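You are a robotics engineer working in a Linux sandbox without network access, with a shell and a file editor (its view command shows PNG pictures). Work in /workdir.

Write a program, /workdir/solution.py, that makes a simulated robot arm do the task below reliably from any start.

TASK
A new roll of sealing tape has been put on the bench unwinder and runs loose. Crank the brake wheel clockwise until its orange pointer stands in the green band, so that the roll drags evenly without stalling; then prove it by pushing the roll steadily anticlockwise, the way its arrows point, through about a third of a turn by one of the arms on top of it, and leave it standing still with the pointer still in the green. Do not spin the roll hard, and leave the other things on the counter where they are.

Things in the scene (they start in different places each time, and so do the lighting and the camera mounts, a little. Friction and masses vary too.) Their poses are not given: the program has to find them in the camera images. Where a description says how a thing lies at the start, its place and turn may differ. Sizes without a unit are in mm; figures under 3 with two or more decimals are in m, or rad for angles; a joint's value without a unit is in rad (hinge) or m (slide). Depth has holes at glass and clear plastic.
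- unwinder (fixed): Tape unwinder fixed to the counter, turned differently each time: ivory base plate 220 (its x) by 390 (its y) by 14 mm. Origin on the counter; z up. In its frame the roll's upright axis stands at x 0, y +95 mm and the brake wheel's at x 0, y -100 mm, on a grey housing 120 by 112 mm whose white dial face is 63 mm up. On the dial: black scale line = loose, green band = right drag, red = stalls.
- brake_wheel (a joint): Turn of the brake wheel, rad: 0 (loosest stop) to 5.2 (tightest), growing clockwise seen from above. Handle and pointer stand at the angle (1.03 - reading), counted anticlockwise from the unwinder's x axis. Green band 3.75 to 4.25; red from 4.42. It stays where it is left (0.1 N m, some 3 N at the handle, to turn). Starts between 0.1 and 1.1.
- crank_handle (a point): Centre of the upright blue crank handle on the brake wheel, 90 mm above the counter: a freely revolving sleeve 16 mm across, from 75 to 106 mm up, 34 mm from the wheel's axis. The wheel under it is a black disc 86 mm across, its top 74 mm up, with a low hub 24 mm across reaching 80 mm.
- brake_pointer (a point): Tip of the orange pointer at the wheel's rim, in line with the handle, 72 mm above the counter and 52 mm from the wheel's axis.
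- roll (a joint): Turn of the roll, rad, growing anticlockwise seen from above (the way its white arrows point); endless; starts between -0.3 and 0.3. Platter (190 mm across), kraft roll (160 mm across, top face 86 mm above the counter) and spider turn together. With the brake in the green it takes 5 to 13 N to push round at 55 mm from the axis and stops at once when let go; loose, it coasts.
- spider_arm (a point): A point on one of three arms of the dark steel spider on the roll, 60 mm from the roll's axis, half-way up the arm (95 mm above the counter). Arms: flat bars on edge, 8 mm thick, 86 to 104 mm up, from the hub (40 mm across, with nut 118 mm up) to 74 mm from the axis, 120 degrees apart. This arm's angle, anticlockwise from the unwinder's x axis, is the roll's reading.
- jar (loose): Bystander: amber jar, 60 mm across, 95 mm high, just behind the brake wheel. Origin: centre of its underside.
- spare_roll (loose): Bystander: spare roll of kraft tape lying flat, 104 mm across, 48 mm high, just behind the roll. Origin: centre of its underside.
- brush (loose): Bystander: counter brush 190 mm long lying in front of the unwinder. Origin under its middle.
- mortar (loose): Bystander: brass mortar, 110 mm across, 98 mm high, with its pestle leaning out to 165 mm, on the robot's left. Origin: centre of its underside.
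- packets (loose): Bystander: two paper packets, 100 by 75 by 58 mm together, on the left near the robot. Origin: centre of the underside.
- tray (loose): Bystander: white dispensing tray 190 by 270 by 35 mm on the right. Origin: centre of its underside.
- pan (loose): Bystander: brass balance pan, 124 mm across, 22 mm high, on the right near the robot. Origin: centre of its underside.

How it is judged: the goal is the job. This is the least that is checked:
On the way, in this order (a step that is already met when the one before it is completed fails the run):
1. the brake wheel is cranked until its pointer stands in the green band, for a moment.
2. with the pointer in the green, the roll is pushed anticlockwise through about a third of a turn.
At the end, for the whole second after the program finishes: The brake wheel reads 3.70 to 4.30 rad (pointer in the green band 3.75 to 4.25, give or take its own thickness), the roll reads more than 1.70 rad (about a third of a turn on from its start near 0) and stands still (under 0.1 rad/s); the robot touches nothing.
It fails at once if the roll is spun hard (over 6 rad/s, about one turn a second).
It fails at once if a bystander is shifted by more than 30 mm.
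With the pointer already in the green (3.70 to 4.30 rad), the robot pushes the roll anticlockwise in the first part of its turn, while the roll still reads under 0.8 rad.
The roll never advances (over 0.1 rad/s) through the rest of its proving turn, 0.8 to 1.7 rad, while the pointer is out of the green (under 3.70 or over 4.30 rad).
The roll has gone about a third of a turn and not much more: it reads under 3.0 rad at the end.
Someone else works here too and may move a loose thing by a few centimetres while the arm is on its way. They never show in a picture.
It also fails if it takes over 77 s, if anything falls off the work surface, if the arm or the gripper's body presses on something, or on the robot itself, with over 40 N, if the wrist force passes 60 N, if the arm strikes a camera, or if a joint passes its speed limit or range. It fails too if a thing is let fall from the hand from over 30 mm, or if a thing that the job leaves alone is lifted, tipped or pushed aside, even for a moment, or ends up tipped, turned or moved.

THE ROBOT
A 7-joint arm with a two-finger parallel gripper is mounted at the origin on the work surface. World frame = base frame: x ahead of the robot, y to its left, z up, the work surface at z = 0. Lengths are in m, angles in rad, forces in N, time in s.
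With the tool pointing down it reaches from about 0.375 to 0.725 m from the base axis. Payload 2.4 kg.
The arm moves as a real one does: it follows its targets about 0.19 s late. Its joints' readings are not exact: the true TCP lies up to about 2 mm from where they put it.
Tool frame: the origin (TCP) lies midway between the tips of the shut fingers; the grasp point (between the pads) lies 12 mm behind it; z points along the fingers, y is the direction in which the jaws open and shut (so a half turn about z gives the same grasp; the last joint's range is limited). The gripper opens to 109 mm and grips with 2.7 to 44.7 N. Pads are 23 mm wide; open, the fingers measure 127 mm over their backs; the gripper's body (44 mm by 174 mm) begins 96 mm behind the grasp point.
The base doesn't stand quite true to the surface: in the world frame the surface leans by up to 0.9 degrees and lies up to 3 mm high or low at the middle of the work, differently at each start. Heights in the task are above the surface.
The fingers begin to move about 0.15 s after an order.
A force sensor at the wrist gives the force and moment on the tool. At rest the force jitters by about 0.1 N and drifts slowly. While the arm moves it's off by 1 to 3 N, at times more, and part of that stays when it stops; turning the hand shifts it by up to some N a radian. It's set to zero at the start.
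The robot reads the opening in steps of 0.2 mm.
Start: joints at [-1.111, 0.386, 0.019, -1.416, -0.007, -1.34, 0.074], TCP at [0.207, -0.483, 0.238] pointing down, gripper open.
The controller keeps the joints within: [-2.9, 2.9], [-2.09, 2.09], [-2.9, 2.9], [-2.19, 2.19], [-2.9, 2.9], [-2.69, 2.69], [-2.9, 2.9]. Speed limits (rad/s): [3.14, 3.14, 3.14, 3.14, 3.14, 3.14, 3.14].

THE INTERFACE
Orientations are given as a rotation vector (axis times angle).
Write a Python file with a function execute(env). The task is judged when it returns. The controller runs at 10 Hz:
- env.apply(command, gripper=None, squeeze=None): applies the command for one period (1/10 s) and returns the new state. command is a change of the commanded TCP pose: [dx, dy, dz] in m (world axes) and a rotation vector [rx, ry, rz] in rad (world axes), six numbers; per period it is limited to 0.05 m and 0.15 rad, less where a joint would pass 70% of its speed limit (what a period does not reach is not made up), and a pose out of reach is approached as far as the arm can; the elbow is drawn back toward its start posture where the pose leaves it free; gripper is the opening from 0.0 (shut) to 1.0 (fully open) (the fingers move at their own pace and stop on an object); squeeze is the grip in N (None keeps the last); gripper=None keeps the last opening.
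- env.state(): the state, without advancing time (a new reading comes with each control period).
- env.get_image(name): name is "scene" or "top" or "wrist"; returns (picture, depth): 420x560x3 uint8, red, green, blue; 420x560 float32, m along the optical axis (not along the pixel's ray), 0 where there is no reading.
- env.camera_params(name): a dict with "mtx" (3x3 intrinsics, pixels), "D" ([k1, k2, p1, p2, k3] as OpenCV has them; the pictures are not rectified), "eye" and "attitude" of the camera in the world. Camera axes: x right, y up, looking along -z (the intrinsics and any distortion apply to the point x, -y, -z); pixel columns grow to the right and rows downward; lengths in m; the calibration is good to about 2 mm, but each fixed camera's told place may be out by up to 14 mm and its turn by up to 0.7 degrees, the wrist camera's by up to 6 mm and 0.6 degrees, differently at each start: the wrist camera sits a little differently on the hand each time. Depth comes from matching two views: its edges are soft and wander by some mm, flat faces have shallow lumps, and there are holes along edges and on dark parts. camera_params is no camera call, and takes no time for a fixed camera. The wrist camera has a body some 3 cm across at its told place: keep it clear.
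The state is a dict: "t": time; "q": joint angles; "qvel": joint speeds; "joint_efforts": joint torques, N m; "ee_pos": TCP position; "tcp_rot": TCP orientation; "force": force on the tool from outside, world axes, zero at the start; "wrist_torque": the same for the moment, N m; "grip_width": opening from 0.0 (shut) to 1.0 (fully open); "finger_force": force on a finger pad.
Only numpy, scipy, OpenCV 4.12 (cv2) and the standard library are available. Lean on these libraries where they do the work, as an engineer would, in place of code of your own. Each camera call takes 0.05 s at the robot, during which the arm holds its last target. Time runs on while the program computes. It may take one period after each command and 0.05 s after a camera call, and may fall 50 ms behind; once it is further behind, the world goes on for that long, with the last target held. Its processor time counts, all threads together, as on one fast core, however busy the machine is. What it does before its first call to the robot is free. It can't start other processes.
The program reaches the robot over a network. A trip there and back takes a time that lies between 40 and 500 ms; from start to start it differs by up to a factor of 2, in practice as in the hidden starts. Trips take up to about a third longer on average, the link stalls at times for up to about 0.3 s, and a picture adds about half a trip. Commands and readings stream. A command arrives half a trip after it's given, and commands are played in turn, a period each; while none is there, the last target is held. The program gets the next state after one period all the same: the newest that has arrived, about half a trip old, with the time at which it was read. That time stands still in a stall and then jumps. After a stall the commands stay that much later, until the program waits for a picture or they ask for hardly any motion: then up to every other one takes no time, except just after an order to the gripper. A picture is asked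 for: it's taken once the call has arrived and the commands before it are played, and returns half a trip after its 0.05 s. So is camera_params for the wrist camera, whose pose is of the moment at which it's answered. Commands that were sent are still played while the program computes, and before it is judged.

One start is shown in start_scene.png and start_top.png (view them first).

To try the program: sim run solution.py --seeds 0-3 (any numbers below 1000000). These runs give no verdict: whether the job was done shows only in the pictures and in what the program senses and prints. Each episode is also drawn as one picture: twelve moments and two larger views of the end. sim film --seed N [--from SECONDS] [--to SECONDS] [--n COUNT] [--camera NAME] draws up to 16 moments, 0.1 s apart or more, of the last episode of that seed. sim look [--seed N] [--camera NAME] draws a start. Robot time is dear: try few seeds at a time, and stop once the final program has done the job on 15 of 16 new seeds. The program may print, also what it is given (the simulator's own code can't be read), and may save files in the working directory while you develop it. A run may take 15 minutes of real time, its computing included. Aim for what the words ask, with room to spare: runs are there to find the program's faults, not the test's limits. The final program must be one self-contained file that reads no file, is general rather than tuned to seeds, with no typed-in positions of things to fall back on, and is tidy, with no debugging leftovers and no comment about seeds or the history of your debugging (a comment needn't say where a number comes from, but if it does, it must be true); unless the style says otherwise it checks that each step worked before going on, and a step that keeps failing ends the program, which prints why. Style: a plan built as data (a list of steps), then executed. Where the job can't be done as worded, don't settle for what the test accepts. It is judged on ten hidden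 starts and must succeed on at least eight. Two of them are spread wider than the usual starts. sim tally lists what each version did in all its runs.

View /workdir/start_scene.png

View /workdir/start_top.png

```bash
cd /workdir; ls -la; sim --help; sim run --help; sim film --help; sim look --help; nproc; python3 -c "import cv2,scipy,numpy;print(cv2.__version__,scipy.__version__,numpy.__version__)"; python3 -c "import matplotlib"
```

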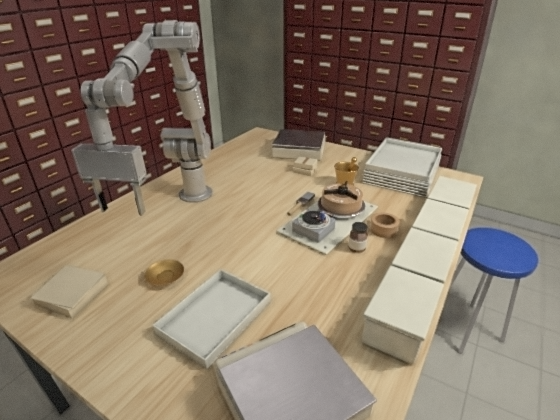

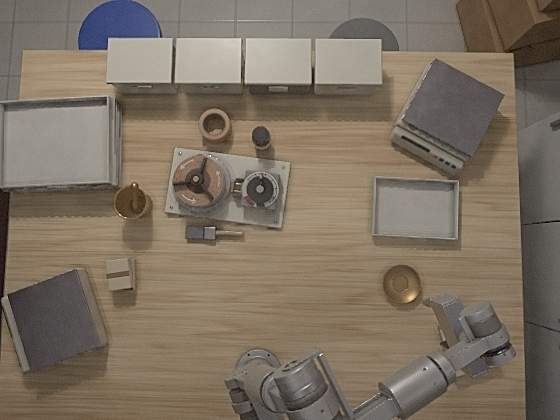

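```text
total 700
drwxr-xr-x  3 agent agent   4096 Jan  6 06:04 .
drwxr-xr-x 23 root  root    4096 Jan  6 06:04 ..
drwxr-xr-x  2 agent agent   4096 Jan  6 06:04 pics
-rw-r--r--  1 agent agent 353252 Jan  1  1970 start_scene.png
-rw-r--r--  1 agent agent 344681 Jan  1  1970 start_top.png
usage: sim [-h] {run,look,film,tally} ...

positional arguments:
  {run,look,film,tally}

options:
  -h, --help            show this help message and exit
usage: sim run [-h] [--seeds SEEDS] [--film] program

positional arguments:
  program

options:
  -h, --help     show this help message and exit
  --seeds SEEDS
  --film
usage: sim film [-h] [--seed SEED] [--from START] [--to STOP] [--n N]
                [--camera CAMERA]

options:
  -h, --help       show this help message and exit
  --seed SEED
  --from START
  --to STOP
  --n N
  --camera CAMERA
usage: sim look [-h] [--seed SEED] [--camera CAMERA]

options:
  -h, --help       show this help message and exit
  --seed SEED
  --camera CAMERA
4
4.12.0 1.16.1 2.3.5
Traceback (most recent call last):
  File "<string>", line 1, in <module>
    import matplotlib
ModuleNotFoundError: No module named 'matplotlib'
```

```bash
cd /workdir; for s in 1 2 3 4 5 6; do sim look --seed $s --camera top; done; sim look --seed 1 --camera wrist; ls pics
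```

```text
picture: /workdir/pics/look_1.png
picture: /workdir/pics/look_2.png
picture: /workdir/pics/look_3.png
picture: /workdir/pics/look_4.png
picture: /workdir/pics/look_5.png
picture: /workdir/pics/look_6.png
picture: /workdir/pics/look_7.png
look_1.png
look_2.png
look_3.png
look_4.png
look_5.png
look_6.png
look_7.png
```

```bash
cd /workdir; python3 -c "
import cv2,numpy as np
I=[cv2.imread(f'pics/look_{i}.png') for i in range(1,8)]
print([i.shape for i in I])
I=[cv2.resize(i,(560,420)) for i in I]
cv2.imwrite('pics/m.png',np.vstack([np.hstack(I[:3]),np.hstack(I[3:6])]))"
```

View /workdir/pics/m.png

View /workdir/pics/look_7.png

```text
[(420, 560, 3), (420, 560, 3), (420, 560, 3), (420, 560, 3), (420, 560, 3), (420, 560, 3), (420, 560, 3)]
```

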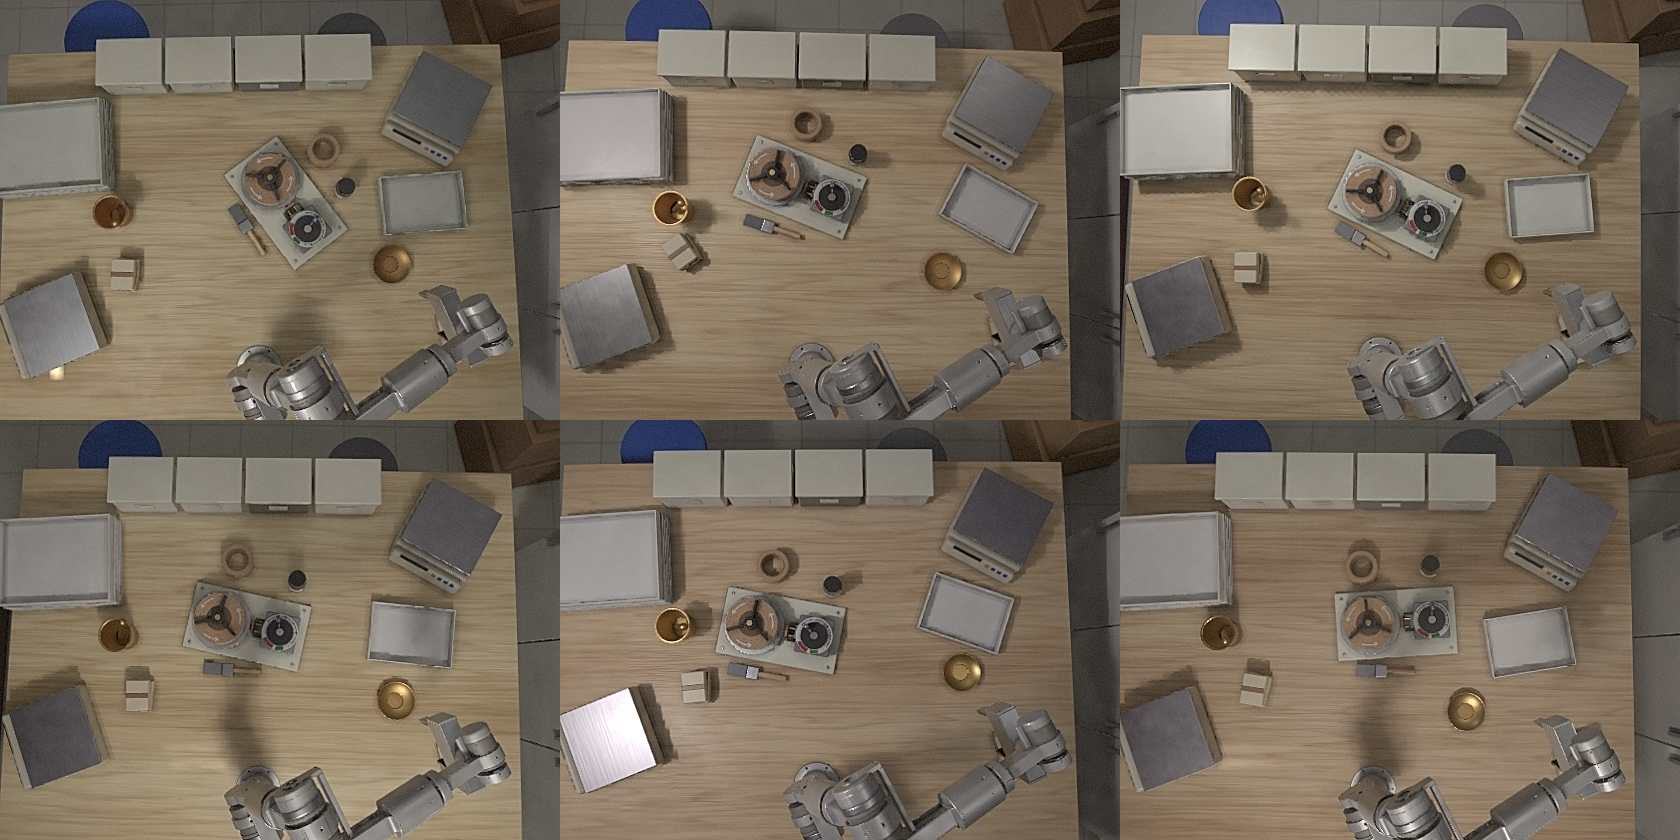

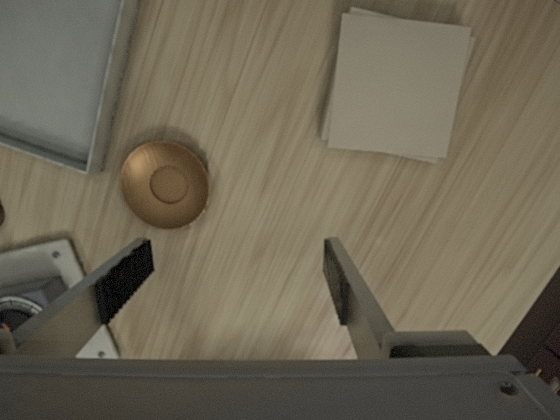

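```bash
cd /workdir; mkdir -p data; cat > probe0.py <<'E'
import numpy as np, pickle, time
def execute(env):
    d={'s':env.state()}
    for n in ('top','scene','wrist'):
        d[n]=(env.get_image(n),env.camera_params(n))
        print(n,d[n][1])
    print(d['s'])
    pickle.dump(d,open('data/p0_%.5f.pkl'%d['top'][1]['eye'][0],'wb'))
E
sim run probe0.py --seeds 0-3; ls data
```

```text
seed 0: ran (2.14 s)
  peaks (forces smoothed over 0.04 s; joint_speed as a share of its limit): {'wrist_N': 0.05, 'joint_speed': 0.0}
  printed:
    top {'mtx': array([[422.35475567,   0.        , 279.30035636],
           [  0.        , 422.35475567, 207.73540121],
           [  0.        ,   0.        ,   1.        ]]), 'D': array([-0.0247339,  0.       ,  0.       ,  0.       ,  0.       ]), 'eye': array([ 0.42081761, -0.08967647,  1.3728032 ]), 'attitude': array([ 0.06090332, -0.050234  , -1.58336943])}
    scene {'mtx': array([[368.65735062,   0.        , 284.71460109],
           [  0.        , 368.65735062, 215.31858034],
           [  0.        ,   0.        ,   1.        ]]), 'D': array([-0.07075572,  0.        ,  0.        ,  0.        ,  0.        ]), 'eye': array([ 1.06157929, -1.00064705,  0.81859777]), 'attitude': array([0.95970745, 0.26513827, 0.50436588])}
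    wrist {'mtx': array([[297.96801416,   0.        , 278.48295512],
           [  0.        , 297.96801416, 205.81901945],
           [  0.        ,   0.        ,   1.        ]]), 'D': array([-0.04127604,  0.        ,  0.        ,  0.        ,  0.        ]), 'eye': array([ 0.2185579 , -0.55858056,  0.4148354 ]), 'attitude': array([-0.06915605,  0.35789331, -2.7122128 ])}
    {'t': 0.0, 'q': array([-1.10870682,  0.3857296 ,  0.02185781, -1.41927821, -0.00474658,
           -1.34016711,  0.07576757]), 'qvel': array([-0.00346581, -0.00181916, -0.00300647, -0.0004687 ,  0.00050498,
            0.00491752,  0.00032948]), 'joint_efforts': array([-8.85630470e-02, -2.38159142e+01, -1.04894380e+00,  8.50979422e+00,
           -3.70622413e-01,  2.11750142e-02,  7.63742323e-03]), 'ee_pos': array([ 0.20926017, -0.4800446 ,  0.23724587]), 'tcp_rot': array([-2.62109008e+00,  1.72309553e+00,  2.05152511e-03]), 'force': array([0., 0., 0.]), 'wrist_torque': array([-0.00228277, -0.00147658, -0.00343365]), 'finger_force': 0.0, 'grip_width': 1.0005509641873278}
seed 1: ran (2.16 s)
  peaks (forces smoothed over 0.04 s; joint_speed as a share of its limit): {'wrist_N': 0.06, 'joint_speed': 0.0}
  printed:
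    top {'mtx': array([[422.35475567,   0.        , 279.30035636],
           [  0.        , 422.35475567, 207.73540121],
           [  0.        ,   0.        ,   1.        ]]), 'D': array([-0.0247339,  0.       ,  0.       ,  0.       ,  0.       ]), 'eye': array([ 0.4093943 , -0.06380116,  1.38669461]), 'attitude': array([ 0.0566921 , -0.04857247, -1.59062337])}
    scene {'mtx': array([[368.65735062,   0.        , 284.71460109],
           [  0.        , 368.65735062, 215.31858034],
           [  0.        ,   0.        ,   1.        ]]), 'D': array([-0.07075572,  0.        ,  0.        ,  0.        ,  0.        ]), 'eye': array([ 1.07765508, -1.01447689,  0.7728664 ]), 'attitude': array([0.98327372, 0.27699993, 0.49638169])}
    wrist {'mtx': array([[297.96801416,   0.        , 278.48295512],
           [  0.        , 297.96801416, 205.81901945],
           [  0.        ,   0.        ,   1.        ]]), 'D': array([-0.04127604,  0.        ,  0.        ,  0.        ,  0.        ]), 'eye': array([ 0.21615579, -0.55984166,  0.41497161]), 'attitude': array([-0.06766503,  0.35599365, -2.7166479 ])}
    {'t': 0.0, 'q': array([-1.11333005,  0.38573934,  0.02190468, -1.41926793, -0.00464748,
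           -1.33831965,  0.075355  ]), 'qvel': array([-0.00332048, -0.00048649,  0.00309615,  0.00328647,  0.00065623,
            0.0017814 ,  0.00147766]), 'joint_efforts': array([ 2.23616920e-01, -2.38838306e+01, -9.59444764e-01,  8.49576859e+00,
           -3.82911266e-01, -5.19318936e-02,  1.59021643e-02]), 'ee_pos': array([ 0.2073793 , -0.48154372,  0.23723776]), 'tcp_rot': array([-2.61813654e+00,  1.72902683e+00, -5.87193291e-04]), 'force': array([0., 0., 0.]), 'wrist_torque': array([ 0.00338836, -0.00775242,  0.00229363]), 'finger_force': 0.0, 'grip_width': 1.0005509641873278}
seed 2: ran (2.25 s)
  peaks (forces smoothed over 0.04 s; joint_speed as a share of its limit): {'wrist_N': 0.12, 'joint_speed': 0.0}
  printed:
    top {'mtx': array([[422.35475567,   0.        , 279.30035636],
           [  0.        , 422.35475567, 207.73540121],
           [  0.        ,   0.        ,   1.        ]]), 'D': array([-0.0247339,  0.       ,  0.       ,  0.       ,  0.       ]), 'eye': array([ 0.4067563 , -0.06687294,  1.40066994]), 'attitude': array([ 0.05619563, -0.07218066, -1.55855996])}
    scene {'mtx': array([[368.65735062,   0.        , 284.71460109],
           [  0.        , 368.65735062, 215.31858034],
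           [  0.        ,   0.        ,   1.        ]]), 'D': array([-0.07075572,  0.        ,  0.        ,  0.        ,  0.        ]), 'eye': array([ 1.07539804, -0.9880792 ,  0.79213106]), 'attitude': array([0.95425339, 0.28148767, 0.49888212])}
    wrist {'mtx': array([[297.96801416,   0.        , 278.48295512],
           [  0.        , 297.96801416, 205.81901945],
           [  0.        ,   0.        ,   1.        ]]), 'D': array([-0.04127604,  0.        ,  0.        ,  0.        ,  0.        ]), 'eye': array([ 0.21895966, -0.55898441,  0.41597738]), 'attitude': array([-0.06902839,  0.35560459, -2.71001325])}
    {'t': 0.0, 'q': array([-1.10863047,  0.38573809,  0.02180979, -1.41637323, -0.00477811,
           -1.34164847,  0.07329894]), 'qvel': array([ 0.00408931,  0.0008482 ,  0.00286453, -0.00253628,  0.00349751,
            0.00194185, -0.0005373 ]), 'joint_efforts': array([-2.03652278e-01, -2.38054683e+01, -1.05803621e+00,  1.04552477e+01,
           -3.67478201e-01,  4.41630877e-02, -1.32455527e-03]), 'ee_pos': array([ 0.20959151, -0.48068228,  0.23824917]), 'tcp_rot': array([-2.62384626e+00,  1.72022969e+00,  1.42044497e-04]), 'force': array([0., 0., 0.]), 'wrist_torque': array([ 0.00085335,  0.00445197, -0.00242471]), 'finger_force': 0.0, 'grip_width': 1.0005509641873278}
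seed 3: ran (2.51 s)
  peaks (forces smoothed over 0.04 s; joint_speed as a share of its limit): {'wrist_N': 0.22, 'joint_speed': 0.0}
  printed:
    top {'mtx': array([[422.35475567,   0.        , 279.30035636],
           [  0.        , 422.35475567, 207.73540121],
           [  0.        ,   0.        ,   1.        ]]), 'D': array([-0.0247339,  0.       ,  0.       ,  0.       ,  0.       ]), 'eye': array([ 0.40280888, -0.07382364,  1.39473501]), 'attitude': array([ 0.05629777, -0.0442976 , -1.54664427])}
    scene {'mtx': array([[368.65735062,   0.        , 284.71460109],
           [  0.        , 368.65735062, 215.31858034],
           [  0.        ,   0.        ,   1.        ]]), 'D': array([-0.07075572,  0.        ,  0.        ,  0.        ,  0.        ]), 'eye': array([ 1.06795428, -0.99828437,  0.80567833]), 'attitude': array([0.94142963, 0.26002937, 0.51905711])}
    wrist {'mtx': array([[297.96801416,   0.        , 278.48295512],
           [  0.        , 297.96801416, 205.81901945],
           [  0.        ,   0.        ,   1.        ]]), 'D': array([-0.04127604,  0.        ,  0.        ,  0.        ,  0.        ]), 'eye': array([ 0.21910353, -0.55931556,  0.41344998]), 'attitude': array([-0.06928159,  0.35808092, -2.71020906])}
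    {'t': 0.0, 'q': array([-1.10863067,  0.38827326,  0.02177738, -1.4192722 , -0.00445718,
           -1.33784863,  0.07369822]), 'qvel': array([-2.35478514e-03,  1.37942183e-03, -2.46765930e-03, -1.76556970e-03,
           -6.05257749e-03, -2.28710213e-03,  9.91577784e-05]), 'joint_efforts': array([-3.98311524e-01, -1.93626620e+01, -1.11559942e+00,  8.45505176e+00,
           -4.55558315e-01, -7.43421492e-02,  1.34495844e-02]), 'ee_pos': array([ 0.20972077, -0.48071527,  0.23590674]), 'tcp_rot': array([-2.62249407e+00,  1.72027469e+00,  2.11175093e-03]), 'force': array([0., 0., 0.]), 'wrist_torque': array([-0.0022551 , -0.003135  , -0.00479396]), 'finger_force': 0.0, 'grip_width': 1.0005509641873278}
4 run
p0_0.40281.pkl
p0_0.40676.pkl
p0_0.40939.pkl
p0_0.42082.pkl
```

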